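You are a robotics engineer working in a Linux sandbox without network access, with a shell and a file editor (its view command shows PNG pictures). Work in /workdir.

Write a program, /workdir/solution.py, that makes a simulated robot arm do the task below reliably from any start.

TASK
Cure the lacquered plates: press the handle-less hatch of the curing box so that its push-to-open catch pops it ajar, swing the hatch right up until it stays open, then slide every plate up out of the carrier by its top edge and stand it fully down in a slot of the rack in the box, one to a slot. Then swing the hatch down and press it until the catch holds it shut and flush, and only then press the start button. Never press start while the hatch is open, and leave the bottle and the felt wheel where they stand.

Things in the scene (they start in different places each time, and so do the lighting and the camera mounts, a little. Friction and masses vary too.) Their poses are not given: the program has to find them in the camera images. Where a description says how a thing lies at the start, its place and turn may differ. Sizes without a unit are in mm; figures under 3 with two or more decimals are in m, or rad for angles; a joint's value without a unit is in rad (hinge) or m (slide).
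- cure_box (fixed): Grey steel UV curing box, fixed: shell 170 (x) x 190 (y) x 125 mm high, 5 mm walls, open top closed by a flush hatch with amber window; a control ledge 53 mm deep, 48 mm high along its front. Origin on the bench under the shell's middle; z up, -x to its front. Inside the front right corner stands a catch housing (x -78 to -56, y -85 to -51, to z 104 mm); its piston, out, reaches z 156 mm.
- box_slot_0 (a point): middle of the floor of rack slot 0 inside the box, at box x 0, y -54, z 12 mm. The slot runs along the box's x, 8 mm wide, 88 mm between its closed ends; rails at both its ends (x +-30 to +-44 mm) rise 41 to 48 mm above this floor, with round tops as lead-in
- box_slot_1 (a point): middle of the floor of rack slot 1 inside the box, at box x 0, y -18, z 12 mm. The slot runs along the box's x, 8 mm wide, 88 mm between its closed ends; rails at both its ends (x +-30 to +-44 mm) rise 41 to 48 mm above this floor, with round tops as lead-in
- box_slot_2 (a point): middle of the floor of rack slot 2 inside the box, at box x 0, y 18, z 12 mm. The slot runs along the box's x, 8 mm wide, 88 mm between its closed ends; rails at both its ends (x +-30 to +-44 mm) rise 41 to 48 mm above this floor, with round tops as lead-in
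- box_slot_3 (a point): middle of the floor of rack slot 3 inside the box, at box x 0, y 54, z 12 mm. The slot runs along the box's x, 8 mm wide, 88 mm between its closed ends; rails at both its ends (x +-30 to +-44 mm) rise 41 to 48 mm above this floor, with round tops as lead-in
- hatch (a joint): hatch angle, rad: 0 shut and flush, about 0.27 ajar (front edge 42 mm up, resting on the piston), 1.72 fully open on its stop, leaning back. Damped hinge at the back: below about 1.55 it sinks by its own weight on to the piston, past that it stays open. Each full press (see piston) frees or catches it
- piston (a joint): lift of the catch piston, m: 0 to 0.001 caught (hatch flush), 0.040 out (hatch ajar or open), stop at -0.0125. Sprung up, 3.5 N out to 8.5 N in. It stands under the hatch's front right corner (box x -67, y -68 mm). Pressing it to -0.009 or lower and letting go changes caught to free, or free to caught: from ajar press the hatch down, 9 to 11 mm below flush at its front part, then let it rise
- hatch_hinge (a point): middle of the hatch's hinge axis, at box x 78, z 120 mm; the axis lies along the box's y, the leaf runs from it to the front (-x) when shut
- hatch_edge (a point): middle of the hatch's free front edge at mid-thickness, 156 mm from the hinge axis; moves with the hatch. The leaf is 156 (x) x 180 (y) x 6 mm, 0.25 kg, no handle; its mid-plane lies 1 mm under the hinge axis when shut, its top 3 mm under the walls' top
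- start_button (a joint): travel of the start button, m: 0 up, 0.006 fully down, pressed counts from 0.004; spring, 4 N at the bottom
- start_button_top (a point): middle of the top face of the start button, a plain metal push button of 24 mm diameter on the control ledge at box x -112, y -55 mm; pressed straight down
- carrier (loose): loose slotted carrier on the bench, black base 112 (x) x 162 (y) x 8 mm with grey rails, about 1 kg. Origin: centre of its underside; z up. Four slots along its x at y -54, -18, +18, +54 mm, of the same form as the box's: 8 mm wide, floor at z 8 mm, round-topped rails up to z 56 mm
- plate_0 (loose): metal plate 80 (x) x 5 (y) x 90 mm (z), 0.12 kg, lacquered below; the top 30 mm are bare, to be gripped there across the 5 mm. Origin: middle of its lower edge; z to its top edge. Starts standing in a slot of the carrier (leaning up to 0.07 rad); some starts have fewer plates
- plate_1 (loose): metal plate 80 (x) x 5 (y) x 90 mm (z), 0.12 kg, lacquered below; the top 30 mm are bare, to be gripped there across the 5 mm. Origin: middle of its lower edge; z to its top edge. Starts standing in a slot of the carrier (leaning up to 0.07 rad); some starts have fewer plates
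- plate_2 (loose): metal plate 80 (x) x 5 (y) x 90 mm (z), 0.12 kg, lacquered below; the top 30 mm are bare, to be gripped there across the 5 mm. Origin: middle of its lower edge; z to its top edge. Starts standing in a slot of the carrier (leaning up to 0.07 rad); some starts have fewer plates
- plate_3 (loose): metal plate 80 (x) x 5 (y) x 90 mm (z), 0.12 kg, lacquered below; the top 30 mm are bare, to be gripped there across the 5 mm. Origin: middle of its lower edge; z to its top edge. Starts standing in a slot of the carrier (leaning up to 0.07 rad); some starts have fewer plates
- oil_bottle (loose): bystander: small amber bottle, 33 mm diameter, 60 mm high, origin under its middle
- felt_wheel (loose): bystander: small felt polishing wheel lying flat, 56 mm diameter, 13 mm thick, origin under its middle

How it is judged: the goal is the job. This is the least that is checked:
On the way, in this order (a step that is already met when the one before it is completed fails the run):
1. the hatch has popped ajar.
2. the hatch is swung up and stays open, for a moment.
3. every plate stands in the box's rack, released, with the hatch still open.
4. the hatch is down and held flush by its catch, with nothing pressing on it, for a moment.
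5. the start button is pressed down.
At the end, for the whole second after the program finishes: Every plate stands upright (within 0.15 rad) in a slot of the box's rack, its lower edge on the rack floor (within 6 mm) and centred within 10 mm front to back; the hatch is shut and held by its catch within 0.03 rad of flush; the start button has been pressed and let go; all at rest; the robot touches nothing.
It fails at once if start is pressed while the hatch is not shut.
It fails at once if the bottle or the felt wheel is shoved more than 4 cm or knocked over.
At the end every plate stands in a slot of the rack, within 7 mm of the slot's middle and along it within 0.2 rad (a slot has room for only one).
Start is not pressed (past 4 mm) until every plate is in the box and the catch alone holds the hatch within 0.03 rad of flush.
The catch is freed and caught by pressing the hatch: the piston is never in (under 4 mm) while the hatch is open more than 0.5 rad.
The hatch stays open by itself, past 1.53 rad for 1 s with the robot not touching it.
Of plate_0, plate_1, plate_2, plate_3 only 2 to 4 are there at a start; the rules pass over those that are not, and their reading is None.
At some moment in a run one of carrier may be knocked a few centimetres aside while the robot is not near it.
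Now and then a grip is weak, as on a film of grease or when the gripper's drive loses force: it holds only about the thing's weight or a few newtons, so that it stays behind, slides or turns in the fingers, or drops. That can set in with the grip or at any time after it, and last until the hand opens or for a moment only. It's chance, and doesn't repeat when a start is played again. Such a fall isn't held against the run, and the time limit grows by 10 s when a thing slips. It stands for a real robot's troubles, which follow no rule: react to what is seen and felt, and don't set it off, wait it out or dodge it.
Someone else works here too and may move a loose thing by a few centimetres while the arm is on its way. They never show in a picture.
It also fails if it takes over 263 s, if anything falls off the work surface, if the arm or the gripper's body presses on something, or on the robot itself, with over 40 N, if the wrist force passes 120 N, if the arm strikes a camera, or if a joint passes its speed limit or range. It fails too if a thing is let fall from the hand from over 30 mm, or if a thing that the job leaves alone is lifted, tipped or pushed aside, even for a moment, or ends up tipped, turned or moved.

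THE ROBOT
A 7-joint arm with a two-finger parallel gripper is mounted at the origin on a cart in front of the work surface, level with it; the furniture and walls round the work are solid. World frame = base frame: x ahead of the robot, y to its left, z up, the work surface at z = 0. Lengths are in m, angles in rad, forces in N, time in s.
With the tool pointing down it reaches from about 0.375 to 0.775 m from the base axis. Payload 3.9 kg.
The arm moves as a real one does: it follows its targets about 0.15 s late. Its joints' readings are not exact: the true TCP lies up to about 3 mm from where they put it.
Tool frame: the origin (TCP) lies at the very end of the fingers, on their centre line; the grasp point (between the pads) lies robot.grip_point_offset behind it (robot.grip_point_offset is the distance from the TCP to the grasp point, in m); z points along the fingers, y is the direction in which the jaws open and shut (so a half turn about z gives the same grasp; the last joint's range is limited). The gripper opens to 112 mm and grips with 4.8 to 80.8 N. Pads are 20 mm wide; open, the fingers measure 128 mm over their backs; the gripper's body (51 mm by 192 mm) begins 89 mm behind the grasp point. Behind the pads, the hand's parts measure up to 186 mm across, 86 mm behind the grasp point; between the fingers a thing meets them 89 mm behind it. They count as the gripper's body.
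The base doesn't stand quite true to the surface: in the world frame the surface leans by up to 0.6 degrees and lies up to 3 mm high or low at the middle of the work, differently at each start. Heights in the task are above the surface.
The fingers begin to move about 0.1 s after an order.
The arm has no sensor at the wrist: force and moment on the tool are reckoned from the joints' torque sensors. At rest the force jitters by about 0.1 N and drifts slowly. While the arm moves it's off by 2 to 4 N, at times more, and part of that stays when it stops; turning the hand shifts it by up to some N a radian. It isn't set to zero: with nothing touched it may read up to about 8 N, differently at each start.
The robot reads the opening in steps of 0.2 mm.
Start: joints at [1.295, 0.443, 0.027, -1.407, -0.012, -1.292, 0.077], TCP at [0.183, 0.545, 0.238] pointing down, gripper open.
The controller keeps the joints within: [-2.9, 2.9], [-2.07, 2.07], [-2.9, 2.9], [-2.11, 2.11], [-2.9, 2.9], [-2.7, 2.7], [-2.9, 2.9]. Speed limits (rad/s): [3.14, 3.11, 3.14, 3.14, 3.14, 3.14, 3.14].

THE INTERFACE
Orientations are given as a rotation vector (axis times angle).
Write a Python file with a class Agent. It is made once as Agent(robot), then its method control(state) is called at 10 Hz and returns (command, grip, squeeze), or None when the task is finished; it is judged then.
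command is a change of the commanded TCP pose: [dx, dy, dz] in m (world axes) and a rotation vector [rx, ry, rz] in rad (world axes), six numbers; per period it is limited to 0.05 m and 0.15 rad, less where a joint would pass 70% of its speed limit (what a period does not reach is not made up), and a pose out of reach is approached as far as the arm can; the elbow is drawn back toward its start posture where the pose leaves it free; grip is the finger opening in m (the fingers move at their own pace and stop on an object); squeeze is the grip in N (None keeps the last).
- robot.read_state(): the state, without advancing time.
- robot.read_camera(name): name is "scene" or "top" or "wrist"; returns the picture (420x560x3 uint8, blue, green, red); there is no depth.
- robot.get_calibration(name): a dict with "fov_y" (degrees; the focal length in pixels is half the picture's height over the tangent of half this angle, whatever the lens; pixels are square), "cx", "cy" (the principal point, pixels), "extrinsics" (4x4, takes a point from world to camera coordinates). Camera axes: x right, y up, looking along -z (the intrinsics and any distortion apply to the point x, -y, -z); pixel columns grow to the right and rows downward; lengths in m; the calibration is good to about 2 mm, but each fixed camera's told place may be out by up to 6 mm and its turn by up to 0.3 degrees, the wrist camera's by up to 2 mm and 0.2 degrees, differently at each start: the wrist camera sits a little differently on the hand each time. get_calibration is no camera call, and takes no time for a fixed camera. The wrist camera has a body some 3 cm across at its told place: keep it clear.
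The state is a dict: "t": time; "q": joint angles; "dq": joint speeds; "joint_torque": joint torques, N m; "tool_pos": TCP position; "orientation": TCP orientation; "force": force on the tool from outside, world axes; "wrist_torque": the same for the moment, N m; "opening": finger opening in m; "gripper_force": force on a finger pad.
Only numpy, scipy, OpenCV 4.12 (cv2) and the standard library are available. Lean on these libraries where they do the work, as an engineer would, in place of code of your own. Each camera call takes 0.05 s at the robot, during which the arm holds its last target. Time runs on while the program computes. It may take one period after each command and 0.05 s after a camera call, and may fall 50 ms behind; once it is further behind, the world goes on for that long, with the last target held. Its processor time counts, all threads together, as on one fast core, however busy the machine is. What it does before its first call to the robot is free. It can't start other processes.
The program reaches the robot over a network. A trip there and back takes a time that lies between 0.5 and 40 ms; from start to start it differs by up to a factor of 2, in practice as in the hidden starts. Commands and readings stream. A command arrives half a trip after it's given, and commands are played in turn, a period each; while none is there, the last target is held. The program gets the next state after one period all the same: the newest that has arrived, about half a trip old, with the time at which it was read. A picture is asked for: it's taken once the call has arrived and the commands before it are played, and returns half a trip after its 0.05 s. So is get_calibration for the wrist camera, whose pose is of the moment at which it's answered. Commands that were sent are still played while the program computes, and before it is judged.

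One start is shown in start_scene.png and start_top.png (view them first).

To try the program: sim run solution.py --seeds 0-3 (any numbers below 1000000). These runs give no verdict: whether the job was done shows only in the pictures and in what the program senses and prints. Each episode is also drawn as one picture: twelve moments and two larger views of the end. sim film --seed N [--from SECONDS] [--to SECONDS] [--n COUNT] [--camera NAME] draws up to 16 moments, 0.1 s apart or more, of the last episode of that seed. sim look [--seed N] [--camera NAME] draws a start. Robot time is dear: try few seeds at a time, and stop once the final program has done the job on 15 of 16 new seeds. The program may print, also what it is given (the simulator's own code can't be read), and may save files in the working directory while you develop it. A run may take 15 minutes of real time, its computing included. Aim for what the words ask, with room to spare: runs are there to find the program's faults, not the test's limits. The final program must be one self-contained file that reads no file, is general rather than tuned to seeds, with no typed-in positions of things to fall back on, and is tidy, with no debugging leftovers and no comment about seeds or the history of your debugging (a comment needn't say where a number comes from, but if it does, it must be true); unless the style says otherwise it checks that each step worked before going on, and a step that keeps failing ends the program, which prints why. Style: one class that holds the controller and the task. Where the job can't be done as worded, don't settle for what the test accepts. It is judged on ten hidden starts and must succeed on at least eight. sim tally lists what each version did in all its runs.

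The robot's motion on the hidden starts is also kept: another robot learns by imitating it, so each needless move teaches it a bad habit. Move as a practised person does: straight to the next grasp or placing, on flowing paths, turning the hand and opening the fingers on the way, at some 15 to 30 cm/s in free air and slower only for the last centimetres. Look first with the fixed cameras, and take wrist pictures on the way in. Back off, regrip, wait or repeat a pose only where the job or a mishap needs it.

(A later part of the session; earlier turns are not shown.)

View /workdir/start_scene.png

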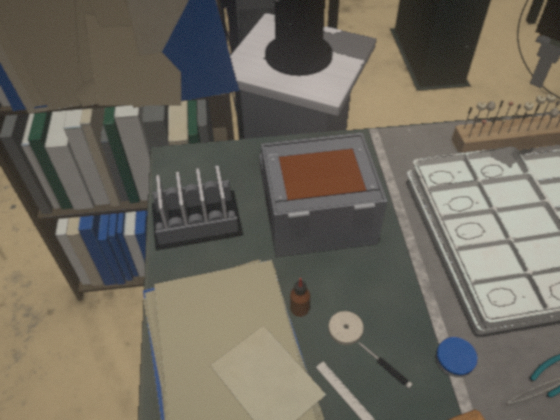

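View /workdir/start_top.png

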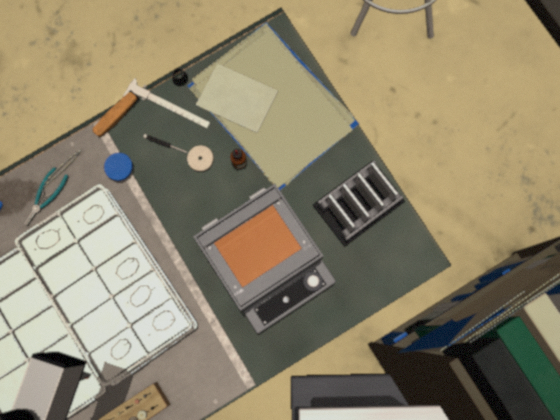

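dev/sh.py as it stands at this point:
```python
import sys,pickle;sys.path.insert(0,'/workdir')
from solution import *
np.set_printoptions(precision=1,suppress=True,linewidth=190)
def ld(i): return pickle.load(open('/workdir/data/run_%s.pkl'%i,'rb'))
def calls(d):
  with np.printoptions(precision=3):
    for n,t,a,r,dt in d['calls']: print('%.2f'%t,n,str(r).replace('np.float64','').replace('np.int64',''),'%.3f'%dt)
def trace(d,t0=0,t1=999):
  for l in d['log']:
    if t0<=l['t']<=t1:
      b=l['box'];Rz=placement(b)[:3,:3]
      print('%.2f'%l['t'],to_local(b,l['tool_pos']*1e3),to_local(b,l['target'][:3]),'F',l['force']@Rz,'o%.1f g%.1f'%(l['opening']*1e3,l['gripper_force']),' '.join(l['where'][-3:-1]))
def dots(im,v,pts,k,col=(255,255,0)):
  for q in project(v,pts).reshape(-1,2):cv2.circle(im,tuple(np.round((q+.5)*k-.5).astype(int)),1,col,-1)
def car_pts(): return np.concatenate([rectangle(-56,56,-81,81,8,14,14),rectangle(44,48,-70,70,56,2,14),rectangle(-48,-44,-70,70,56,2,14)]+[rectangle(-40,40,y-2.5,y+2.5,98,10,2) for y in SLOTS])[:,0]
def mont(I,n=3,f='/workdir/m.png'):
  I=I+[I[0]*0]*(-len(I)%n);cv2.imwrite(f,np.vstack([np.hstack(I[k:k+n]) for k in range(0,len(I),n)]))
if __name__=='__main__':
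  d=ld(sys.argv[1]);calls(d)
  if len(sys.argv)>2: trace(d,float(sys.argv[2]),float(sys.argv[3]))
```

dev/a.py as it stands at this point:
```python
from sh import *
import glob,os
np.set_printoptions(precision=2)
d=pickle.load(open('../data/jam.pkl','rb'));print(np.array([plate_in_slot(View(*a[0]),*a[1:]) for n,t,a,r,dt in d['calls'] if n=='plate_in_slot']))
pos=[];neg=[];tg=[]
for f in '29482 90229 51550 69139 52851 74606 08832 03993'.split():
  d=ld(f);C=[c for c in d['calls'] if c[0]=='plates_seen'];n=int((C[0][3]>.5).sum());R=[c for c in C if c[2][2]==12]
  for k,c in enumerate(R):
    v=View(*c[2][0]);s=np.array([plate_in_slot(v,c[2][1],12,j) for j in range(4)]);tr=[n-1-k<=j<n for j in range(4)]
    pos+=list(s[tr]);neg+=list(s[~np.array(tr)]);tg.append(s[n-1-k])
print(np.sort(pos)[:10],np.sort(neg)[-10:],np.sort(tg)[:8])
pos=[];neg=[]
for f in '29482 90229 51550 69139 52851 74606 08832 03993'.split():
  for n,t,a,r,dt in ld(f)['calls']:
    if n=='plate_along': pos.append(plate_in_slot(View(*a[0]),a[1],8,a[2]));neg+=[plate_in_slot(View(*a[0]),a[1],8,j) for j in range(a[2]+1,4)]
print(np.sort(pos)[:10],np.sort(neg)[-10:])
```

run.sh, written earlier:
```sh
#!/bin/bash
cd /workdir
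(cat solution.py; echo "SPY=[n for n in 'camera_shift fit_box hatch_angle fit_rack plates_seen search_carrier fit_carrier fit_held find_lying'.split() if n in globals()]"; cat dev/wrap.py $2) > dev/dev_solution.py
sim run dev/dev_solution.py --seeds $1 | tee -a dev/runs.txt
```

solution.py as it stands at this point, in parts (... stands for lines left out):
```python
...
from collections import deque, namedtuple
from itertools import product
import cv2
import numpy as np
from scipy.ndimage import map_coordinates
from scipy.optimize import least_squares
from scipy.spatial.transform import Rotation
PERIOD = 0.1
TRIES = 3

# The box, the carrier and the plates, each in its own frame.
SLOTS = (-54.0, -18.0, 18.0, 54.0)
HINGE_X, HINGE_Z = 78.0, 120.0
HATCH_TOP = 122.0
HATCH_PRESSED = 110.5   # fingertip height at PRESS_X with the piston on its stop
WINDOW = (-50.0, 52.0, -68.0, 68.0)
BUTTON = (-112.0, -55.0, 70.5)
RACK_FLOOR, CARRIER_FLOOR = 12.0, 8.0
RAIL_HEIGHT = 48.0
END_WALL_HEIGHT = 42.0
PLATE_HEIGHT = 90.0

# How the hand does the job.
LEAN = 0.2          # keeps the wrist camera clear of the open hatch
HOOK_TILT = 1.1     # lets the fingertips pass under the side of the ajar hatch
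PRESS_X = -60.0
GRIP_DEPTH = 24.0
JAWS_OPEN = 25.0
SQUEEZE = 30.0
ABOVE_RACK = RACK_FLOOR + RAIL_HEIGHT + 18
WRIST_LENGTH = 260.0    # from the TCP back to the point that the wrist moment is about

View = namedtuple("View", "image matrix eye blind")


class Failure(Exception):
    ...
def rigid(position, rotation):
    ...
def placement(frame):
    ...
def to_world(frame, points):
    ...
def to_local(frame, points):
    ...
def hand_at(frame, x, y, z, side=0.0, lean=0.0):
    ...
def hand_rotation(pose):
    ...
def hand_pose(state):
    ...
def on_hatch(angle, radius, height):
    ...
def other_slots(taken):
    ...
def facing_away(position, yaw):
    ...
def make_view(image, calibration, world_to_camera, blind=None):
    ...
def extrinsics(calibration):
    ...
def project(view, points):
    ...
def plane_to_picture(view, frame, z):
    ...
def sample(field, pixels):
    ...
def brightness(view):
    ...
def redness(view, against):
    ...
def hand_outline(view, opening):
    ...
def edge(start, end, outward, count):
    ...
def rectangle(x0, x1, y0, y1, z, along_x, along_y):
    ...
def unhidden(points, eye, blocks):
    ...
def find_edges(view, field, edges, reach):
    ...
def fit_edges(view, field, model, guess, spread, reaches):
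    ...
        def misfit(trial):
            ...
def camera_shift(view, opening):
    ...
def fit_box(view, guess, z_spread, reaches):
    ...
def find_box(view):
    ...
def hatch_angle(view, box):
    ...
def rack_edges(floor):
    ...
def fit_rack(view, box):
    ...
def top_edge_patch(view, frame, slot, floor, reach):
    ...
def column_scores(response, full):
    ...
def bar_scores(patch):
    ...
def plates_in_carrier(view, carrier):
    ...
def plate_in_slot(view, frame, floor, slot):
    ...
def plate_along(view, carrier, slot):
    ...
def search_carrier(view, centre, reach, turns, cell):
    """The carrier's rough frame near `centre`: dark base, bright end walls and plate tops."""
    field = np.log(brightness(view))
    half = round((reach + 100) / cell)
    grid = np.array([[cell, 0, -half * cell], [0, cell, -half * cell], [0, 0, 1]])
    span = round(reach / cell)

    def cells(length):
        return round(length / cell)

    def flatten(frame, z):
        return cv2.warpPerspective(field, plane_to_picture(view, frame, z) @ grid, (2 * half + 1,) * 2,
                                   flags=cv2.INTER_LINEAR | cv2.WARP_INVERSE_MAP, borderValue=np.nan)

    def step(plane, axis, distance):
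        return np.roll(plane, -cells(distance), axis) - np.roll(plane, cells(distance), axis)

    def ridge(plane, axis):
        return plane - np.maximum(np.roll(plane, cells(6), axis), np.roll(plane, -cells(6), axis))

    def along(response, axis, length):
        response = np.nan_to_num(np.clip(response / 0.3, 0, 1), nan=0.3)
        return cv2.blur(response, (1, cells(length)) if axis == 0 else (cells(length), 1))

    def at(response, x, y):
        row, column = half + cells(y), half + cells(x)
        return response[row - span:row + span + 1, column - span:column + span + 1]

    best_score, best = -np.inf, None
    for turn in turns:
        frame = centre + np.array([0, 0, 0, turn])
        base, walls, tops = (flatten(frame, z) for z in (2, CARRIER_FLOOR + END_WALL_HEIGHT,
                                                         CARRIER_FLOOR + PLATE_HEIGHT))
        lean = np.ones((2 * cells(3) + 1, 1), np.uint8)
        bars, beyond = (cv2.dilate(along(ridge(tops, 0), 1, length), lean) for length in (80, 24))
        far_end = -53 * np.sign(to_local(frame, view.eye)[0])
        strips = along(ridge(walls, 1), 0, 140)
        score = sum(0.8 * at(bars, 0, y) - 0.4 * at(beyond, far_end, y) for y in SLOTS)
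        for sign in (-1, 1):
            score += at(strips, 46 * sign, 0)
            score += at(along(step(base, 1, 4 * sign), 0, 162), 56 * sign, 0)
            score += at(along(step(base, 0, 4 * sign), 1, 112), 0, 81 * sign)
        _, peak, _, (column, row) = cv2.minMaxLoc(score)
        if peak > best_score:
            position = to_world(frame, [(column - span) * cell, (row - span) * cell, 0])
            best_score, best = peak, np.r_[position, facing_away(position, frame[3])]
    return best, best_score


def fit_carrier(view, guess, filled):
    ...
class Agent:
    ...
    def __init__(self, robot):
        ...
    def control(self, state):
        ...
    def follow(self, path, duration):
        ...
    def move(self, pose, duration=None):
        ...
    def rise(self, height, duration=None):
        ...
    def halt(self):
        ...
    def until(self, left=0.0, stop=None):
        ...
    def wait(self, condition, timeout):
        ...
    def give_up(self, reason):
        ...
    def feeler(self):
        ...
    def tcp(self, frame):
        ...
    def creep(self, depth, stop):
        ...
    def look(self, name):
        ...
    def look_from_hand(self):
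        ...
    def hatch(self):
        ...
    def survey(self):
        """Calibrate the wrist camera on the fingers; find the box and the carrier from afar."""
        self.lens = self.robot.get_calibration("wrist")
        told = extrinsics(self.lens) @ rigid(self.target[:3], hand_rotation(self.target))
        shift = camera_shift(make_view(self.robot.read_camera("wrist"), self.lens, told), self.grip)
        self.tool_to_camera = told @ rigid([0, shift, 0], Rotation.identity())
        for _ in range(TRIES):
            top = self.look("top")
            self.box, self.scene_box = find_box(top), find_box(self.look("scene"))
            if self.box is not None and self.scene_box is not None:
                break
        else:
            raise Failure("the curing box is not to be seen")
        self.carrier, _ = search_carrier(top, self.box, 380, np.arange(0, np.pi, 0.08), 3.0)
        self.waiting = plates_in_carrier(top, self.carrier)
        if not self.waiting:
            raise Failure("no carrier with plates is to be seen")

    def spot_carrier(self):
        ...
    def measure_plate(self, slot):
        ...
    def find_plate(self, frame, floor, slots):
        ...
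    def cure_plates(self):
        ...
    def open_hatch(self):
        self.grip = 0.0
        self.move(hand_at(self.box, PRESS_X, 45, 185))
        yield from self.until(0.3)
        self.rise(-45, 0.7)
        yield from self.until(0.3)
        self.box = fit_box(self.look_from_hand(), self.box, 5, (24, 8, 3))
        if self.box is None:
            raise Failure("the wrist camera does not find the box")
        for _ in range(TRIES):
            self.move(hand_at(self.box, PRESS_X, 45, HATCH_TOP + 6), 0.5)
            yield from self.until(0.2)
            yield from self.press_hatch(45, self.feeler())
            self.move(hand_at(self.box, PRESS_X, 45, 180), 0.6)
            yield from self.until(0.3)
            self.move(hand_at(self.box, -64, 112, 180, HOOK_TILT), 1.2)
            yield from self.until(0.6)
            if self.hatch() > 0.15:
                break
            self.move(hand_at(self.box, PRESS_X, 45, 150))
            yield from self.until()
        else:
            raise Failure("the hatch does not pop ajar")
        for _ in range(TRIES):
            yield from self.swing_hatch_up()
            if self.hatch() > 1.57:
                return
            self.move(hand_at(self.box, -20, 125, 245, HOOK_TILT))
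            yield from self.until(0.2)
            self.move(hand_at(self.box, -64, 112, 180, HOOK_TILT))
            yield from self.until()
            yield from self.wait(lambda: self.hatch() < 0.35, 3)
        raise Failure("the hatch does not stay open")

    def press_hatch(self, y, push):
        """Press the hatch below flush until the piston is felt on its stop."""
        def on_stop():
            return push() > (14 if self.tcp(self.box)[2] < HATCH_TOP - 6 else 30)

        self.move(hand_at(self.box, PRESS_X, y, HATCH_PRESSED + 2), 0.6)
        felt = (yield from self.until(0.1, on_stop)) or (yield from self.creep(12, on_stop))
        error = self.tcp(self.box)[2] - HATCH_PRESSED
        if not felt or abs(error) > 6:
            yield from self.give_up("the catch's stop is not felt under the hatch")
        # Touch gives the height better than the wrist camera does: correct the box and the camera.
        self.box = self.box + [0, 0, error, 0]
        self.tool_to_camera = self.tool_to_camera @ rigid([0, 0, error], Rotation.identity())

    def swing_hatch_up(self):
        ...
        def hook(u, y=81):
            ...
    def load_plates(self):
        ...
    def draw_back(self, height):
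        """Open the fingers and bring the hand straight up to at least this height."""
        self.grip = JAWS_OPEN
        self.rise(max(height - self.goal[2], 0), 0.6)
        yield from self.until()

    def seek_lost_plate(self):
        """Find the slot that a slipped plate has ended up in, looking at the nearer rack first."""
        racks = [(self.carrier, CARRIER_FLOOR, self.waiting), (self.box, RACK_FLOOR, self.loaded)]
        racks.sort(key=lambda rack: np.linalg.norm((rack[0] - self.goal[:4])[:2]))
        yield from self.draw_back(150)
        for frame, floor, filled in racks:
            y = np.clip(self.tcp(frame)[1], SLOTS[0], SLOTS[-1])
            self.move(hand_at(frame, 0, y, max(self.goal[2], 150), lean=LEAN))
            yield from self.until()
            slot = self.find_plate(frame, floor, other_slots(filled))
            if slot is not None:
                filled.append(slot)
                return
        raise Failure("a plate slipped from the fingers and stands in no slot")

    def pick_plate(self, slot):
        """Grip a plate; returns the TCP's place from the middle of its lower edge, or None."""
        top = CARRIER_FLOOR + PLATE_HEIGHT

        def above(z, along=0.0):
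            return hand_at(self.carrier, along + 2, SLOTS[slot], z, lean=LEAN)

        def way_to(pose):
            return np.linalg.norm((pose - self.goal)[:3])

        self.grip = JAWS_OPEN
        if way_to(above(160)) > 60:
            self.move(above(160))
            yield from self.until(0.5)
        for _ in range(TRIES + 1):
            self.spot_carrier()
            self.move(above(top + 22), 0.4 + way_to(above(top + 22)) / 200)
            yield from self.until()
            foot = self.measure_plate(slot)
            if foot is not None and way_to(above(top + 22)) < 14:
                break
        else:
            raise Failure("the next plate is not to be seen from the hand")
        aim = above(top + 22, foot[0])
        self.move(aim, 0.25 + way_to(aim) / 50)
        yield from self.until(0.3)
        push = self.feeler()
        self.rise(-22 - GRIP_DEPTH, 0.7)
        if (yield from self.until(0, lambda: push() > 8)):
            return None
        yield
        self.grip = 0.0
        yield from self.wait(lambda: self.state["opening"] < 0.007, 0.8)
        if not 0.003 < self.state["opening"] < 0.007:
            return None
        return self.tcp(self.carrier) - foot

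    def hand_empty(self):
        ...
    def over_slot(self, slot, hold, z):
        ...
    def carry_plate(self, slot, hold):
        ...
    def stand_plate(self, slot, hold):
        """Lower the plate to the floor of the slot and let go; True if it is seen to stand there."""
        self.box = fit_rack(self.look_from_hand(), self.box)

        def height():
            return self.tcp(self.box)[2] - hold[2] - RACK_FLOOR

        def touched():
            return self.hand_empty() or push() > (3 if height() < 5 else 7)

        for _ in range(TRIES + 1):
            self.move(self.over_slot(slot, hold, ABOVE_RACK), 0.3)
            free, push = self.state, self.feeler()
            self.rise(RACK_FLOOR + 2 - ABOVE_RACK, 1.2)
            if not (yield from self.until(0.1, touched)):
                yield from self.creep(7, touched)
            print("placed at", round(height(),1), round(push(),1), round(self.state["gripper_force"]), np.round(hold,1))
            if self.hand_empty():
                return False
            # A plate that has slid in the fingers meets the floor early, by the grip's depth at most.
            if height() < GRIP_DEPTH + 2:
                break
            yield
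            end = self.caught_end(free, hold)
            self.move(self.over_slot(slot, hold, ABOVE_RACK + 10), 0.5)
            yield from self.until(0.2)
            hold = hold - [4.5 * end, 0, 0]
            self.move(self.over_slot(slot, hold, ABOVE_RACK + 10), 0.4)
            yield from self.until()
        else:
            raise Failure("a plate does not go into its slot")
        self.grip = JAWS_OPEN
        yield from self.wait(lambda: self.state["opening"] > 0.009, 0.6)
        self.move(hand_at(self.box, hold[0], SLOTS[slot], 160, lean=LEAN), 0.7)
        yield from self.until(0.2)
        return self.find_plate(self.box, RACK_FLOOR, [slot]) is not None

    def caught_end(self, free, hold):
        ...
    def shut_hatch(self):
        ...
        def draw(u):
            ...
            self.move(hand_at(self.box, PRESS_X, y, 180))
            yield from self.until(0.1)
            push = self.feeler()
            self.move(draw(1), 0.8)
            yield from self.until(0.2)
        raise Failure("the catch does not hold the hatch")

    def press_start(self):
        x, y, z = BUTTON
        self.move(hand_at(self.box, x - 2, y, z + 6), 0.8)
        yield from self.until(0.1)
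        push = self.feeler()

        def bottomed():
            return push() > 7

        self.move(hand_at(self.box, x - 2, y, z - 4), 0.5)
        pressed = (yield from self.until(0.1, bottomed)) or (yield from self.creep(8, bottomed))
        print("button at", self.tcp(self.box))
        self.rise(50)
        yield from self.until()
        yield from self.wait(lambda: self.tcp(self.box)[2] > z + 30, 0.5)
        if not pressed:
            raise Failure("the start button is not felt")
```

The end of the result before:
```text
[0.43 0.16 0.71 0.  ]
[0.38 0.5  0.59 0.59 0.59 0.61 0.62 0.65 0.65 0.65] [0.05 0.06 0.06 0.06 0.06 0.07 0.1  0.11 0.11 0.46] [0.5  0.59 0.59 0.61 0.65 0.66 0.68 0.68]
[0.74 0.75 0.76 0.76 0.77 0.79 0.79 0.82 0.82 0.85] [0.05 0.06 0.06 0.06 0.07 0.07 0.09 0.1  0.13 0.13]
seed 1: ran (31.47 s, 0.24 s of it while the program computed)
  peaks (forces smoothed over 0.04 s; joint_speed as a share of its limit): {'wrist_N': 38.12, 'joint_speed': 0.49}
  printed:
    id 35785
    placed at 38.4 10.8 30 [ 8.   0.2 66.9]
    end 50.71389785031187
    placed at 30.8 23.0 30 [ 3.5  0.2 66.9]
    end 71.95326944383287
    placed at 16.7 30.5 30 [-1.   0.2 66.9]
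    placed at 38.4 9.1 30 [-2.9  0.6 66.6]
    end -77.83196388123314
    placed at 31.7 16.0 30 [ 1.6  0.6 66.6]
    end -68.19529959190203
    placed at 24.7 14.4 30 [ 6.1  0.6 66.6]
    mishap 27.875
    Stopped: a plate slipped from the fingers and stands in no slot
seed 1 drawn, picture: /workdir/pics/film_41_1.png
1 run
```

```bash
cd /workdir; python3 - <<'E'
s=open('solution.py').read()
s=s.replace("SQUEEZE = 30.0","SQUEEZE = 75.0")
s=s.replace('''            yield
            end = self.caught_end(free, hold)
            self.move(self.over_slot(slot, hold, ABOVE_RACK + 10), 0.5)
''','''            self.move(self.over_slot(slot, hold, ABOVE_RACK + 10), 0.4)
            yield
            end = self.caught_end(free, hold)
''')
open('solution.py','w').write(s)
E
dev/run.sh 1 dev/f_jam.py
```

```text
seed 1: ran (28.68 s, 0.34 s of it while the program computed)
  peaks (forces smoothed over 0.04 s; joint_speed as a share of its limit): {'wrist_N': 45.62, 'joint_speed': 0.49}
  printed:
    id 35785
    placed at 38.4 12.3 75 [ 8.   0.1 66.9]
    end 40.1211060170306
    placed at 0.7 14.6 75 [ 3.5  0.1 66.9]
    placed at 41.8 30.1 75 [-2.9  0.5 66.7]
    end -75.75941621254654
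    placed at 39.2 13.4 75 [ 1.6  0.5 66.7]
    end -45.563636096049066
    placed at 33.9 25.6 75 [ 6.1  0.5 66.7]
    end -59.976436470093844
    placed at 31.4 18.2 75 [10.6  0.5 66.7]
    end -54.366479365183814
    Stopped: a plate does not go into its slot
seed 1 drawn, picture: /workdir/pics/film_42_1.png
1 run
```

```bash
cd /workdir/dev; cat > a.py <<'E'
from sh import *
d=ld('35785')
for l in d['log']:
  if any('stand_plate' in w for w in l['where']) and 21<l['t']<25.2:
    b=l['box'];Rz=placement(b)[:3,:3]
    print('%.2f'%l['t'],to_local(b,l['tool_pos']*1e3),to_local(b,l['target'][:3]),l['force']@Rz,(l['wrist_torque']@Rz*100),l['gripper_force'], round(hand_pose(l)[5],3))
E
python3 a.py; cd ..; sim film --seed 1 --from 21 --to 28.5 --n 12 --camera wrist
```

```text
21.91 [ -0.5  19.9 160. ] [ -2.6  18.1 143.4] [-3.8 -1.1 -2.6] [  3.   40.2 -18.5] 74.98958587646484 0.207
22.07 [ -1.7  17.8 148.7] [ -2.8  18.  139.9] [-2.3 -2.2 -2.9] [  1.4  43.2 -23.5] 74.98921036720276 0.203
22.18 [ -1.7  17.9 146. ] [ -2.9  18.  134.7] [-2.8 -1.5 -2.4] [  3.3  41.5 -19.5] 74.98955726623535 0.203
22.27 [ -1.8  18.  142.9] [ -2.9  18.  128.1] [-2.9 -2.6 -1.4] [ -0.9  33.9 -27.8] 74.98958587646484 0.203
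22.38 [ -2.1  18.1 138.1] [ -2.9  18.  120.6] [-2.8 -1.8 -1.3] [  0.1  32.1 -21.2] 10.010711252689362 0.203
22.48 [ -2.3  18.1 131.9] [ -2.9  18.  112.7] [-2.4 -1.9 -1.8] [  0.9  36.4 -21.7] 75.00052213668823 0.202
22.57 [ -2.4  18.2 124.7] [ -2.9  18.  104.7] [-2.6 -0.7 -1.4] [  1.4  32.5 -12.5] 74.99985337257385 0.202
22.68 [  1.9  17.5 120.4] [ -2.9  18.  112.5] [-0.3  0.4 27.6] [ 43.  -51.9 -12.8] 75.0514018535614 0.212
22.77 [  6.6  17.6 117.2] [ -2.9  18.  129.7] [ 5.5 -1.  31.9] [  41.3 -184.4  -25.7] 75.05635499954224 0.223
22.88 [  6.7  17.7 117. ] [ -2.2  18.  146.9] [ 7.1 -0.9 31.2] [  39.2 -226.8  -24.2] 75.05263209342957 0.224
22.98 [ -2.6  18.2 119.3] [ -0.7  18.  154.7] [-5.3 -1.5 -4.4] [  3.4  66.7 -23. ] 74.99672055244446 0.199
23.07 [ -5.9  18.3 129.7] [  0.9  18.  154.7] [-3.1 -0.4 -2. ] [  1.4  39.6 -10.8] 74.99648809432983 0.189
23.18 [ -3.3  18.4 141.7] [  1.6  18.  154.7] [-2.7 -1.7 -2.2] [  3.2  42.  -20.5] 74.99679565429688 0.193
23.27 [ -0.8  18.3 148.9] [  1.6  18.  150.8] [-2.5 -1.9 -1.7] [  1.1  35.  -22.6] 74.99682784080505 0.196
23.38 [  0.6  18.2 151.6] [  1.6  18.  142.5] [-3.2 -2.3 -2.1] [  0.3  38.8 -26.9] 74.99708533287048 0.198
23.48 [  0.8  18.  151.8] [  1.6  18.  134.7] [-3.1 -1.9 -2.2] [  2.7  43.4 -21.8] 74.99691367149353 0.199
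23.57 [  4.3  18.  151.3] [  1.6  18.  128.1] [-1.7 -1.1 -1.4] [  2.8  30.3 -14. ] 74.9970030784607 0.209
23.68 [  4.3  18.1 143.8] [  1.6  18.  120.6] [-2.6 -2.1 -2.4] [  2.4  41.2 -23.4] 74.99655961990356 0.209
23.77 [  3.   18.1 134.5] [  1.6  18.  112.7] [-2.9 -1.8 -2.4] [  1.2  40.6 -22.7] 74.9965488910675 0.205
23.88 [  2.5  18.1 126. ] [  1.6  18.  104.7] [-3.4 -1.8 -2.5] [  1.7  41.5 -23.7] 74.99672412872314 0.203
23.98 [  2.7  18.1 117.9] [  1.6  18.  112.5] [ 0.2 -0.9 11.5] [  6.5 -49.2 -13.7] 75.00123739242554 0.203
24.07 [  7.1  17.7 114.8] [  1.6  18.  129.7] [-0.9 -0.7 23.1] [ 46.7 -27.5 -27. ] 75.04169940948486 0.213
24.18 [  7.1  17.7 114.7] [  2.3  18.  146.9] [ 0.9 -0.5 23.1] [ 43.1 -85.3 -25.2] 75.0377905368805 0.213
24.27 [  0.1  18.3 118. ] [  3.8  18.  154.7] [-4.5 -1.1 -4.1] [  4.1  61.8 -17.3] 74.9969744682312 0.194
24.38 [ -1.   18.4 129.9] [  5.4  18.  154.7] [-2.5 -0.5 -2.5] [ 3.  42.6 -9.6] 74.99621987342834 0.189
24.48 [  1.4  18.7 142.1] [  6.1  18.  154.7] [-3.  -1.6 -2.8] [  5.2  47.9 -19.5] 74.99675989151001 0.193
24.57 [  3.8  18.8 149.1] [  6.1  18.  150.8] [-2.2 -1.9 -2.2] [  1.4  37.9 -21.4] 74.99673843383789 0.197
24.68 [  5.1  18.8 151.7] [  6.1  18.  142.5] [-2.2 -1.7 -2.2] [  1.6  37.2 -18.5] 74.99662399291992 0.199
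24.77 [  5.3  18.7 151.8] [  6.1  18.  134.7] [-2.7 -1.5 -2.2] [  2.3  43.5 -20.2] 74.99645233154297 0.199
24.88 [  8.9  18.3 151.3] [  6.1  18.  128.1] [-2.3 -2.9 -0.4] [ -1.4  22.9 -32.2] 74.9967885017395 0.209
24.98 [  8.7  17.9 143.8] [  6.1  18.  120.6] [-3.1 -2.  -2.7] [  2.7  43.3 -24.9] 74.9968957901001 0.209
25.07 [  7.5  17.6 134.6] [  6.1  18.  112.7] [-2.5 -2.  -2.5] [  2.   41.  -21.8] 74.99696373939514 0.205
25.18 [  7.1  17.5 126.1] [  6.1  18.  104.7] [-2.2 -2.  -0.6] [ -2.4  24.2 -22.4] 74.99693512916565 0.203
picture: /workdir/pics/part_0_1.png
```

```bash
cd /workdir; python3 - <<'E'
s=open('solution.py').read()
def between(a,b,new):
    global s
    i=s.index(a);j=s.index(b,i) if b else len(s);s=s[:i]+new+s[j:]
between("        for _ in range(TRIES + 1):\n            self.move(self.over_slot","        self.grip = JAWS_OPEN\n        yield from self.wait",'''        self.move(self.over_slot(slot, hold, ABOVE_RACK), 0.3)
        for attempt in range(TRIES + 1):
            free, push = self.state, self.feeler()
            self.rise(RACK_FLOOR + 2 - ABOVE_RACK, 3.0 if attempt else 1.2)
            if not (yield from self.until(0.1, touched)):
                yield from self.creep(7, touched)
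            print("placed at", round(height(),1), round(push(),1), round(self.state["gripper_force"]), np.round(hold,1))
            if self.hand_empty():
                return False
            # A plate that has slid in the fingers meets the floor early, by the grip's depth at most.
            if height() < GRIP_DEPTH + 2:
                break
            # It has caught on an end wall: lift it, and shift and swing it away from that end.
            self.rise(self.over_slot(slot, hold, ABOVE_RACK)[2] - self.goal[2], 0.4)
            yield
            end = self.caught_end(free, hold)
            yield from self.until(0.1)
            away = np.r_[to_world(self.box, [-3 * end, 0, 0]) - self.box[:3], 0, 0, -0.05 * end]
            self.move(self.goal + away, 0.4)
            yield from self.until()
        else:
            raise Failure("a plate does not go into its slot")
''')
s=s.replace('''        self.move(hand_at(self.box, hold[0], SLOTS[slot], 160, lean=LEAN), 0.7)''','''        self.move(hand_at(self.box, 2, SLOTS[slot], 160, lean=LEAN), 0.7)''')
open('solution.py','w').write(s)
E
dev/run.sh 1,4 dev/f_jam.py | grep -v drawn
```

```text
seed 1: ran (61.45 s, 0.16 s of it while the program computed)
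  peaks (forces smoothed over 0.04 s; joint_speed as a share of its limit): {'wrist_N': 47.3, 'joint_speed': 0.49}; upsets: ['carrier knocked at 37.3 s']
  printed:
    id 35785
    placed at 38.4 13.8 75 [ 8.   0.1 66.9]
    end 43.89309124009716
    placed at 2.4 9.0 75 [ 8.   0.1 66.9]
    placed at 38.4 13.1 75 [-2.9  0.6 66.6]
    end -40.05117186560359
    placed at 0.7 12.1 75 [-2.9  0.6 66.6]
    placed at 38.4 17.5 75 [11.7  0.8 66.6]
    end 47.85163125975745
    placed at 2.4 13.7 75 [11.7  0.8 66.6]
    placed at 38.4 14.2 75 [-6.3  0.5 66.7]
    end -51.903039463269934
    placed at 37.2 20.3 75 [-6.3  0.5 66.7]
    end -58.72347241926004
    placed at 1.3 8.9 75 [-6.3  0.5 66.7]
    button at [-113.70274797  -55.43637772   64.71189715]
seed 4: ran (52.93 s, 0.19 s of it while the program computed)
  peaks (forces smoothed over 0.04 s; joint_speed as a share of its limit): {'wrist_N': 84.42, 'joint_speed': 0.37}
  printed:
    id 67485
    placed at 36.3 66.6 75 [ 7.8  0.5 66.7]
    end 43.534080312644726
    placed at 1.2 10.4 75 [ 7.8  0.5 66.7]
    placed at 32.7 28.3 75 [-3.1  0.7 66.6]
    end -60.19274539445703
    placed at 31.6 19.9 75 [-3.1  0.7 66.6]
    end -41.37526970061623
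    placed at 33.5 12.2 75 [-3.1  0.7 66.6]
    end -30.69623378881695
    placed at 1.1 6.4 75 [-3.1  0.7 66.6]
    placed at 36.4 63.4 75 [11.4  1.1 66.4]
    end 46.17834050485192
    placed at 1.6 16.7 75 [11.4  1.1 66.4]
    button at [-113.6054561   -55.46414459   64.67772135]
2 run
```

```bash
cd /workdir; python3 - <<'E'
import re
s=open('solution.py').read()
def between(a,b,new):
    global s
    i=s.index(a);j=s.index(b,i) if b else len(s);s=s[:i]+new+s[j:]
s=re.sub(r'\n +print\("[^\n]*','',s)
s=s.replace("SQUEEZE = 75.0","SQUEEZE = 60.0").replace("3.0 if attempt else 1.2","3.0 if attempt else 1.4")
s=s.replace('''        for _ in range(TRIES + 1):
            self.spot_carrier()
''','''        foot = None
        for _ in range(TRIES + 1):
            if foot is None:
                self.spot_carrier()
''')
s=s.replace("y = np.clip(self.tcp(frame)[1], SLOTS[0], SLOTS[-1])","y = min(SLOTS, key=lambda middle: abs(middle - self.tcp(frame)[1]))")
s=s.replace('''        self.box = fit_box(self.look_from_hand(), self.box, 5, (24, 8, 3))
        if self.box is None:
            raise Failure("the wrist camera does not find the box")
''','''        for _ in range(TRIES):
            box = fit_box(self.look_from_hand(), self.box, 5, (24, 8, 3))
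            if box is not None:
                break
            yield from self.until()
        else:
            raise Failure("the wrist camera does not find the box")
        self.box = box
''')
between("    def press_hatch","        # Touch gives",'''    def press_home(self, x, y, bottom, push, limit):
        """Press down on a stop expected at this height, to `limit` N; returns how much higher it is."""
        def excess():
            return self.tcp(self.box)[2] - bottom

        def on_stop():
            return push() > (limit if excess() < 4 else 25)

        self.move(hand_at(self.box, x, y, bottom + 2), 0.6)
        felt = (yield from self.until(0.1, on_stop)) or (yield from self.creep(12, on_stop))
        return excess() if felt and abs(excess()) < 6 else None

    def press_hatch(self, y, push):
        """Press the hatch below flush until the piston is felt on its stop."""
        error = yield from self.press_home(PRESS_X, y, HATCH_PRESSED, push, 14)
        if error is None:
            yield from self.give_up("the catch's stop is not felt under the hatch")
''')
between("    def press_start",None,'''    def press_start(self):
        x, y, z = BUTTON
        for _ in range(TRIES):
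            self.move(hand_at(self.box, x - 2, y, z + 6), 0.8)
            yield from self.until(0.1)
            error = yield from self.press_home(x - 2, y, z - BUTTON_TRAVEL, self.feeler(), 7)
            self.rise(50)
            yield from self.until()
            if error is not None and abs(error) < 3:
                return
        raise Failure("the start button is not felt to go down")
''')
s=s.replace("BUTTON = (-112.0, -55.0, 70.5)\n","BUTTON = (-112.0, -55.0, 70.5)\nBUTTON_TRAVEL = 6.0\n")
open('solution.py','w').write(s)
E
sed -n '/^class Agent/,$p' solution.py; python3 -m pyflakes solution.py; awk 'length>115' solution.py
```

```text
class Agent:
    """The task is a generator that yields once per control period.

    Motion is a sum of smooth strokes; a stroke begun before the last has ended rounds
    the corner between them, and a new sighting just adds a small correcting stroke.
    """

    def __init__(self, robot):
        self.robot = robot
        self.state = robot.read_state()
        self.target = hand_pose(self.state)
        self.goal = self.target.copy()
        self.strokes = []
        self.forces = deque(maxlen=3)
        self.grip = 1000 * self.state["opening"]
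        self.lens = self.tool_to_camera = None
        self.box = self.scene_box = self.carrier = None
        self.waiting = []       # carrier slots that hold a plate
        self.loaded = []        # box slots that hold a plate
        self.job = self.cure_plates()

    def control(self, state):
        self.state = state
        self.forces.append(state["force"][2])
        try:
            next(self.job)
        except StopIteration:
            return None
        except Failure as reason:
            print(f"Stopped: {reason}")
            return None
        change = sum((stroke.pop(0) for stroke in self.strokes), np.zeros(6))
        self.strokes = [stroke for stroke in self.strokes if stroke]
        turn = hand_rotation(self.target + change) * hand_rotation(self.target).inv()
        self.target = self.target + change
        return np.r_[change[:3] / 1000, turn.as_rotvec()], self.grip / 1000, SQUEEZE

    # ------------------------------------------------------------ moving

    def follow(self, path, duration):
        """Add a stroke along path(0..1), which is taken to start at the present goal."""
        phase = np.linspace(0, 1, max(round(duration / PERIOD), 1) + 1)
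        steps = np.diff([path(u) for u in phase * phase * (3 - 2 * phase)], axis=0)
        self.strokes.append(list(steps))
        self.goal = self.goal + steps.sum(axis=0)

    def move(self, pose, duration=None):
        """Add a straight stroke to the pose, by default at the pace for free air."""
        change = pose - self.goal
        if duration is None:
            duration = max(0.35 + np.linalg.norm(change[:3]) / 260, 0.3 + np.linalg.norm(change[3:]))
        self.follow(lambda u: u * change, duration)

    def rise(self, height, duration=None):
        self.move(self.goal + [0, 0, height, 0, 0, 0], duration)

    def halt(self):
        self.strokes = []
        self.goal = self.target.copy()

    def until(self, left=0.0, stop=None):
        """Run until `left` seconds of the strokes remain; True if stop() cut them short."""
        while max(map(len, self.strokes), default=0) > round(left / PERIOD):
            yield
            if stop and stop():
                self.halt()
                return True
        return False

    def wait(self, condition, timeout):
        for _ in range(round(timeout / PERIOD)):
            if condition():
                return True
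            yield
        return condition()

    def give_up(self, reason):
        self.rise(60)
        yield from self.until()
        raise Failure(reason)

    def feeler(self):
        """A gauge of how much harder the hand is pushed up than now, in N."""
        zero = np.mean(self.forces)
        return lambda: self.forces[-1] - zero

    def tcp(self, frame):
        return to_local(frame, 1000 * self.state["tool_pos"])

    def creep(self, depth, stop):
        """Go on down slowly, by `depth` at most; True if stop() ended it."""
        if stop():
            return True
        step = np.array([0, 0, -1.2, 0, 0, 0])
        count = round(depth / 1.2)
        self.strokes.append([step] * count)
        self.goal = self.goal + count * step
        return (yield from self.until(0, stop)) or (yield from self.wait(stop, 0.4))

    # ------------------------------------------------------------ looking

    def look(self, name):
        calibration = self.robot.get_calibration(name)
        return make_view(self.robot.read_camera(name), calibration, extrinsics(calibration))

    def look_from_hand(self):
        before = self.robot.read_state()
        image = self.robot.read_camera("wrist")
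        after = self.robot.read_state()
        elapsed = max(after["t"] - before["t"], 0.05)
        share = (elapsed - 0.05) / 2 / elapsed
        pose = (1 - share) * hand_pose(before) + share * hand_pose(after)
        blind = hand_outline(make_view(image, self.lens, self.tool_to_camera), 1000 * before["opening"])
        world_to_tool = np.linalg.inv(rigid(pose[:3], hand_rotation(pose)))
        return make_view(image, self.lens, self.tool_to_camera @ world_to_tool, blind)

    def hatch(self):
        return hatch_angle(self.look("scene"), self.scene_box)

    def survey(self):
        """Calibrate the wrist camera on the fingers; find the box and the carrier from afar."""
        self.lens = self.robot.get_calibration("wrist")
        told = extrinsics(self.lens) @ rigid(self.target[:3], hand_rotation(self.target))
        shift = camera_shift(make_view(self.robot.read_camera("wrist"), self.lens, told), self.grip)
        self.tool_to_camera = told @ rigid([0, shift, 0], Rotation.identity())
        for _ in range(TRIES):
            top = self.look("top")
            self.box, self.scene_box = find_box(top), find_box(self.look("scene"))
            if self.box is not None and self.scene_box is not None:
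                break
        else:
            raise Failure("the curing box is not to be seen")
        self.carrier, _ = search_carrier(top, self.box, 380, np.arange(0, np.pi, 0.08), 3.0)
        self.waiting = plates_in_carrier(top, self.carrier)
        if not self.waiting:
            raise Failure("no carrier with plates is to be seen")

    def spot_carrier(self):
        """Follow the carrier with the scene camera, in case it has been moved."""
        view = self.look("scene")
        bias = np.r_[self.scene_box[:3] - self.box[:3], 0]
        self.carrier[2] = self.box[2]
        centre = self.carrier + bias
        frame, _ = search_carrier(view, centre, 80, np.arange(-0.42, 0.43, 0.06), 2.0)
        if np.linalg.norm((frame - centre)[:2]) > 15 or abs(frame[3] - centre[3]) > 0.1:
            self.carrier = frame - bias

    def measure_plate(self, slot):
        """Refine the carrier's frame from the hand; returns the middle of a plate's lower edge in it."""
        view = self.look_from_hand()
        rough, _ = search_carrier(view, self.carrier, 60, np.arange(-0.24, 0.25, 0.04), 2.0)
        frame = fit_carrier(view, rough, self.waiting)
        if frame is None:
            return None
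        self.carrier = frame
        along = plate_along(view, frame, slot)
        return None if along is None else np.array([along, SLOTS[slot], CARRIER_FLOOR])

    def find_plate(self, frame, floor, slots):
        """Of these slots, the one in which the wrist camera best sees a plate stand; or None."""
        view = self.look_from_hand()
        score, slot = max((plate_in_slot(view, frame, floor, slot), slot) for slot in slots)
        return slot if score > 0.3 else None

    # ------------------------------------------------------------ the steps

    def cure_plates(self):
        self.survey()
        yield from self.open_hatch()
        yield from self.load_plates()
        yield from self.shut_hatch()
        yield from self.press_start()

    def open_hatch(self):
        self.grip = 0.0
        self.move(hand_at(self.box, PRESS_X, 45, 185))
        yield from self.until(0.3)
        self.rise(-45, 0.7)
        yield from self.until(0.3)
        for _ in range(TRIES):
            box = fit_box(self.look_from_hand(), self.box, 5, (24, 8, 3))
            if box is not None:
                break
            yield from self.until()
        else:
            raise Failure("the wrist camera does not find the box")
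        self.box = box
        for _ in range(TRIES):
            self.move(hand_at(self.box, PRESS_X, 45, HATCH_TOP + 6), 0.5)
            yield from self.until(0.2)
            yield from self.press_hatch(45, self.feeler())
            self.move(hand_at(self.box, PRESS_X, 45, 180), 0.6)
            yield from self.until(0.3)
            self.move(hand_at(self.box, -64, 112, 180, HOOK_TILT), 1.2)
            yield from self.until(0.6)
            if self.hatch() > 0.15:
                break
            self.move(hand_at(self.box, PRESS_X, 45, 150))
            yield from self.until()
        else:
            raise Failure("the hatch does not pop ajar")
        for _ in range(TRIES):
            yield from self.swing_hatch_up()
            if self.hatch() > 1.57:
                return
            self.move(hand_at(self.box, -20, 125, 245, HOOK_TILT))
            yield from self.until(0.2)
            self.move(hand_at(self.box, -64, 112, 180, HOOK_TILT))
            yield from self.until()
            yield from self.wait(lambda: self.hatch() < 0.35, 3)
        raise Failure("the hatch does not stay open")

    def press_home(self, x, y, bottom, push, limit):
        """Press down on a stop expected at this height, to `limit` N; returns how much higher it is."""
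        def excess():
            return self.tcp(self.box)[2] - bottom

        def on_stop():
            return push() > (limit if excess() < 4 else 25)

        self.move(hand_at(self.box, x, y, bottom + 2), 0.6)
        felt = (yield from self.until(0.1, on_stop)) or (yield from self.creep(12, on_stop))
        return excess() if felt and abs(excess()) < 6 else None

    def press_hatch(self, y, push):
        """Press the hatch below flush until the piston is felt on its stop."""
        error = yield from self.press_home(PRESS_X, y, HATCH_PRESSED, push, 14)
        if error is None:
            yield from self.give_up("the catch's stop is not felt under the hatch")
        # Touch gives the height better than the wrist camera does: correct the box and the camera.
        self.box = self.box + [0, 0, error, 0]
        self.tool_to_camera = self.tool_to_camera @ rigid([0, 0, error], Rotation.identity())

    def swing_hatch_up(self):
        """Slip the fingertips under the hatch's left side and carry it past upright."""
        def hook(u, y=81):
            x, z = on_hatch(0.27 + 1.41 * u, 137 - 7 * u, -4)
            return hand_at(self.box, x - 10, y, z - 14, HOOK_TILT)

        yield from self.until(0.4)
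        self.move(hook(0, 112), 0.7)
        yield from self.until(0.1)
        self.move(hook(0), 0.6)
        yield from self.until(0.1)
        self.follow(hook, 1.6)
        yield from self.until()
        self.move(hand_at(self.box, 10, 70, 240, HOOK_TILT - 0.1), 0.6)
        yield from self.until(0.3)

    def load_plates(self):
        """Move the plates across, the nearest to the farthest slot, so that none passes over another."""
        mishaps = 0
        while self.waiting:
            if mishaps > 2 * TRIES:
                raise Failure("the plates keep slipping from the fingers")
            source = min(self.waiting, key=lambda i: abs(SLOTS[i] - to_local(self.carrier, self.box[:3])[1]))
            slot = other_slots(self.loaded)[len(self.waiting) - 1]
            hold = yield from self.pick_plate(source)
            if hold is None:
                mishaps += 1
                yield from self.draw_back(135)
                continue
            self.waiting.remove(source)
            if (yield from self.carry_plate(slot, hold)) and (yield from self.stand_plate(slot, hold)):
                self.loaded.append(slot)
            else:
                mishaps += 1
                yield from self.seek_lost_plate()

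    def draw_back(self, height):
        """Open the fingers and bring the hand straight up to at least this height."""
        self.grip = JAWS_OPEN
        self.rise(max(height - self.goal[2], 0), 0.6)
        yield from self.until()

    def seek_lost_plate(self):
        """Find the slot that a slipped plate has ended up in, looking at the nearer rack first."""
        racks = [(self.carrier, CARRIER_FLOOR, self.waiting), (self.box, RACK_FLOOR, self.loaded)]
        racks.sort(key=lambda rack: np.linalg.norm((rack[0] - self.goal[:4])[:2]))
        yield from self.draw_back(150)
        for frame, floor, filled in racks:
            y = min(SLOTS, key=lambda middle: abs(middle - self.tcp(frame)[1]))
            self.move(hand_at(frame, 0, y, max(self.goal[2], 150), lean=LEAN))
            yield from self.until()
            slot = self.find_plate(frame, floor, other_slots(filled))
            if slot is not None:
                filled.append(slot)
                return
        raise Failure("a plate slipped from the fingers and stands in no slot")

    def pick_plate(self, slot):
        """Grip a plate; returns the TCP's place from the middle of its lower edge, or None."""
        top = CARRIER_FLOOR + PLATE_HEIGHT

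        def above(z, along=0.0):
            return hand_at(self.carrier, along + 2, SLOTS[slot], z, lean=LEAN)

        def way_to(pose):
            return np.linalg.norm((pose - self.goal)[:3])

        self.grip = JAWS_OPEN
        if way_to(above(160)) > 60:
            self.move(above(160))
            yield from self.until(0.5)
        foot = None
        for _ in range(TRIES + 1):
            if foot is None:
                self.spot_carrier()
            self.move(above(top + 22), 0.4 + way_to(above(top + 22)) / 200)
            yield from self.until()
            foot = self.measure_plate(slot)
            if foot is not None and way_to(above(top + 22)) < 14:
                break
        else:
            raise Failure("the next plate is not to be seen from the hand")
        aim = above(top + 22, foot[0])
        self.move(aim, 0.25 + way_to(aim) / 50)
        yield from self.until(0.3)
        push = self.feeler()
        self.rise(-22 - GRIP_DEPTH, 0.7)
        if (yield from self.until(0, lambda: push() > 8)):
            return None
        yield
        self.grip = 0.0
        yield from self.wait(lambda: self.state["opening"] < 0.007, 0.8)
        if not 0.003 < self.state["opening"] < 0.007:
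            return None
        return self.tcp(self.carrier) - foot

    def hand_empty(self):
        return self.state["opening"] < 0.003

    def over_slot(self, slot, hold, z):
        """The hand pose that puts the held plate's lower edge at height z in line with a slot."""
        return hand_at(self.box, hold[0], SLOTS[slot], hold[2] + z, lean=LEAN)

    def carry_plate(self, slot, hold):
        """Slide the plate out of the carrier and bring it over its slot; False if it is lost."""
        self.rise(140, 1.2)
        if (yield from self.until(0.4, self.hand_empty)):
            return False
        self.move(self.over_slot(slot, hold, 148))
        if (yield from self.until(0.3, self.hand_empty)):
            return False
        self.move(self.over_slot(slot, hold, ABOVE_RACK), 0.7)
        return not (yield from self.until(0, self.hand_empty))

    def stand_plate(self, slot, hold):
        """Lower the plate to the floor of the slot and let go; True if it is seen to stand there."""
        self.box = fit_rack(self.look_from_hand(), self.box)

        def height():
            return self.tcp(self.box)[2] - hold[2] - RACK_FLOOR

        def touched():
            return self.hand_empty() or push() > (3 if height() < 5 else 7)

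        self.move(self.over_slot(slot, hold, ABOVE_RACK), 0.3)
        for attempt in range(TRIES + 1):
            free, push = self.state, self.feeler()
            self.rise(RACK_FLOOR + 2 - ABOVE_RACK, 3.0 if attempt else 1.4)
            if not (yield from self.until(0.1, touched)):
                yield from self.creep(7, touched)
            if self.hand_empty():
                return False
            # A plate that has slid in the fingers meets the floor early, by the grip's depth at most.
            if height() < GRIP_DEPTH + 2:
                break
            # It has caught on an end wall: lift it, and shift and swing it away from that end.
            self.rise(self.over_slot(slot, hold, ABOVE_RACK)[2] - self.goal[2], 0.4)
            yield
            end = self.caught_end(free, hold)
            yield from self.until(0.1)
            away = np.r_[to_world(self.box, [-3 * end, 0, 0]) - self.box[:3], 0, 0, -0.05 * end]
            self.move(self.goal + away, 0.4)
            yield from self.until()
        else:
            raise Failure("a plate does not go into its slot")
        self.grip = JAWS_OPEN
        yield from self.wait(lambda: self.state["opening"] > 0.009, 0.6)
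        self.move(hand_at(self.box, 2, SLOTS[slot], 160, lean=LEAN), 0.7)
        yield from self.until(0.2)
        return self.find_plate(self.box, RACK_FLOOR, [slot]) is not None

    def caught_end(self, free, hold):
        """From the load since the free state: +1 if the plate's far corner has caught, -1 if its near one."""
        to_box = placement(self.box)[:3, :3]
        force = (self.state["force"] - free["force"]) @ to_box
        moment = 1000 * (self.state["wrist_torque"] - free["wrist_torque"]) @ to_box
        lever = WRIST_LENGTH * np.array([np.sin(LEAN), 0, -np.cos(LEAN)]) - hold
        return np.sign((np.cross(lever, force) - moment)[1])

    def shut_hatch(self):
        """Reach over the open hatch, draw it down and press it home."""
        y = -20

        def draw(u):
            x, z = on_hatch(1.8 - 1.76 * u, 140 + 8 * u, 2)
            return hand_at(self.box, x + 10, y, z)

        self.move(hand_at(self.box, 20, y, 296, lean=0.1), 0.9)
        yield from self.until(0.4)
        self.grip = 0.0
        self.move(hand_at(self.box, 122, y, 296), 0.8)
        yield from self.until(0.2)
        self.move(draw(0), 0.5)
        yield from self.until(0.1)
        push = self.feeler()
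        self.follow(draw, 2.1)
        if (yield from self.until(0.3, lambda: push() > 22)):
            yield from self.give_up("something is in the way of the hatch")
        for _ in range(TRIES):
            yield from self.press_hatch(y, push)
            self.move(hand_at(self.box, PRESS_X, y, 158), 0.5)
            yield from self.until(0.1)
            self.move(hand_at(self.box, BUTTON[0] - 2, BUTTON[1], 158), 0.6)
            yield from self.until(0.2)
            if self.hatch() < 0.05:
                return
            self.rise(25)
            yield from self.until(0.1)
            self.move(hand_at(self.box, PRESS_X, y, 180))
            yield from self.until(0.1)
            push = self.feeler()
            self.move(draw(1), 0.8)
            yield from self.until(0.2)
        raise Failure("the catch does not hold the hatch")

    def press_start(self):
        x, y, z = BUTTON
        for _ in range(TRIES):
            self.move(hand_at(self.box, x - 2, y, z + 6), 0.8)
            yield from self.until(0.1)
            error = yield from self.press_home(x - 2, y, z - BUTTON_TRAVEL, self.feeler(), 7)
            self.rise(50)
            yield from self.until()
            if error is not None and abs(error) < 3:
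                return
        raise Failure("the start button is not felt to go down")
```

```bash
cd /workdir; python3 - <<'E'
s=open('solution.py').read()
s=s.replace("    return best, best_score\n","    return best\n").replace("self.carrier, _ = search_carrier","self.carrier = search_carrier").replace("frame, _ = search_carrier","frame = search_carrier").replace("rough, _ = search_carrier","rough = search_carrier")
s=s.replace("self.hatch() < 0.05","self.hatch() < 0.1")
s=s.replace('''            self.rise(50)
            yield from self.until()
            if error is not None''','''            self.rise(50)
            yield from self.until()
            yield from self.wait(lambda: self.goal[2] - 1000 * self.state["tool_pos"][2] < 4, 0.5)
            if error is not None''')
open('solution.py','w').write(s)
E
cat > dev/f_drop2.py <<'E'
_A2=Agent
class Agent(_A2):
    """dev: lose the first plate in the carrier, the second over its slot; a shallow first press"""
    def pick_plate(s,slot):
        s._j=getattr(s,'_j',-1)+1;s._k=0
        return (yield from super().pick_plate(slot))
    def press_home(s,x,y,bottom,push,limit):
        s._p=getattr(s,'_p',-1)+1
        if s._id=='67485' and s._p in(0,2):
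            s.move(hand_at(s.box,x,y,119),.6);yield from s.until();yield;yield;yield;return 0.0
        return (yield from super().press_home(x,y,bottom,push,limit))
    def seek_lost_plate(s):
        yield from super().seek_lost_plate();print('found',s.state['t'],s.waiting,s.loaded)
    def control(s,st):
        r=super().control(st)
        if r is None or not hasattr(s,'_j'): return r
        if any('carry' in w or 'stand' in w for w in s._stack()): s._k+=1
        w={0:3,1:22}.get(s._j,99)
        if w<=s._k<w+2: return r[0],0.012,r[2]
        return r
E
dev/run.sh 3-4 dev/f_drop2.py | grep -v drawn; cd dev; python3 sh.py 67485 | grep -E 'hatch_angle|in_slot'; cat > a.py <<'E'
from sh import *
for i in '35785 63249 08832 90229 29482 21471'.split():
  L=ld(i)['log'];q=np.array([abs(l['dq']) for l in L])/3.14;k=np.argsort(-q.max(1))[:4];print(i,[(round(L[j]['t'],1),int(q[j].argmax()),round(float(q[j].max()),2),L[j]['where'][-2]) for j in k])
E
python3 a.py
```

```text
seed 3: ran (46.31 s, 0.28 s of it while the program computed)
  peaks (forces smoothed over 0.04 s; joint_speed as a share of its limit): {'wrist_N': 25.43, 'joint_speed': 0.42}; upsets: ['carrier knocked at 36.5 s']
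  printed:
    id 53553
    found 12.5583 [0, 1, 2] []
    found 18.1167 [0, 1] [2]
    found 30.1583 [0] [2, 1]
seed 4: ran (51.73 s, 0.38 s of it while the program computed)
  peaks (forces smoothed over 0.04 s; joint_speed as a share of its limit): {'wrist_N': 28.37, 'joint_speed': 0.37}
  printed:
    id 67485
    found 15.9667 [1, 2, 3] []
    found 21.525 [1, 2] [2]
    found 33.075 [1] [2, 1]
2 run
4.50 hatch_angle 0.0 0.008
8.07 hatch_angle 0.28 0.008
11.33 hatch_angle 1.72 0.012
15.97 plate_in_slot 0.025977566039573925 0.003
15.97 plate_in_slot 0.9824280738830566 0.000
21.52 plate_in_slot 0.1310411425372769 0.000
21.52 plate_in_slot 0.006359343841053894 0.004
21.52 plate_in_slot 0.9549530920993411 0.000
21.52 plate_in_slot 0.027023168746377408 0.000
28.98 plate_in_slot 0.7910253241886739 0.000
33.08 plate_in_slot 0.016735127539848762 0.002
33.08 plate_in_slot 0.9904718399047852 0.000
33.08 plate_in_slot 0.004329058796706441 0.004
33.08 plate_in_slot 0.040943376115104256 0.004
39.73 plate_in_slot 0.7405830829510022 0.000
44.80 hatch_angle 0.24000000000000002 0.008
48.06 hatch_angle 0.0 0.008
35785 [(8.8, 6, 0.48, 'pick_plate:714'), (8.9, 6, 0.47, 'pick_plate:714'), (8.5, 6, 0.43, 'pick_plate:714'), (4.4, 6, 0.42, 'swing_hatch_up:644')]
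63249 [(9.1, 6, 0.49, 'pick_plate:701'), (8.8, 6, 0.49, 'pick_plate:701'), (9.2, 6, 0.47, 'pick_plate:701'), (9.0, 6, 0.41, 'pick_plate:701')]
08832 [(9.0, 6, 0.52, 'pick_plate:686'), (9.1, 6, 0.51, 'pick_plate:686'), (8.8, 6, 0.47, 'pick_plate:686'), (9.2, 6, 0.42, 'pick_plate:686')]
90229 [(9.2, 6, 0.5, 'pick_plate:686'), (9.2, 6, 0.49, 'pick_plate:686'), (8.9, 6, 0.46, 'pick_plate:686'), (9.3, 6, 0.41, 'pick_plate:686')]
29482 [(8.7, 6, 0.44, 'pick_plate:686'), (4.4, 6, 0.42, 'swing_hatch_up:622'), (4.3, 6, 0.42, 'open_hatch:582'), (9.0, 6, 0.39, 'pick_plate:686')]
21471 [(8.8, 6, 0.49, 'pick_plate:701'), (9.1, 6, 0.47, 'pick_plate:701'), (9.2, 6, 0.44, 'pick_plate:701'), (9.0, 6, 0.41, 'pick_plate:701')]
```

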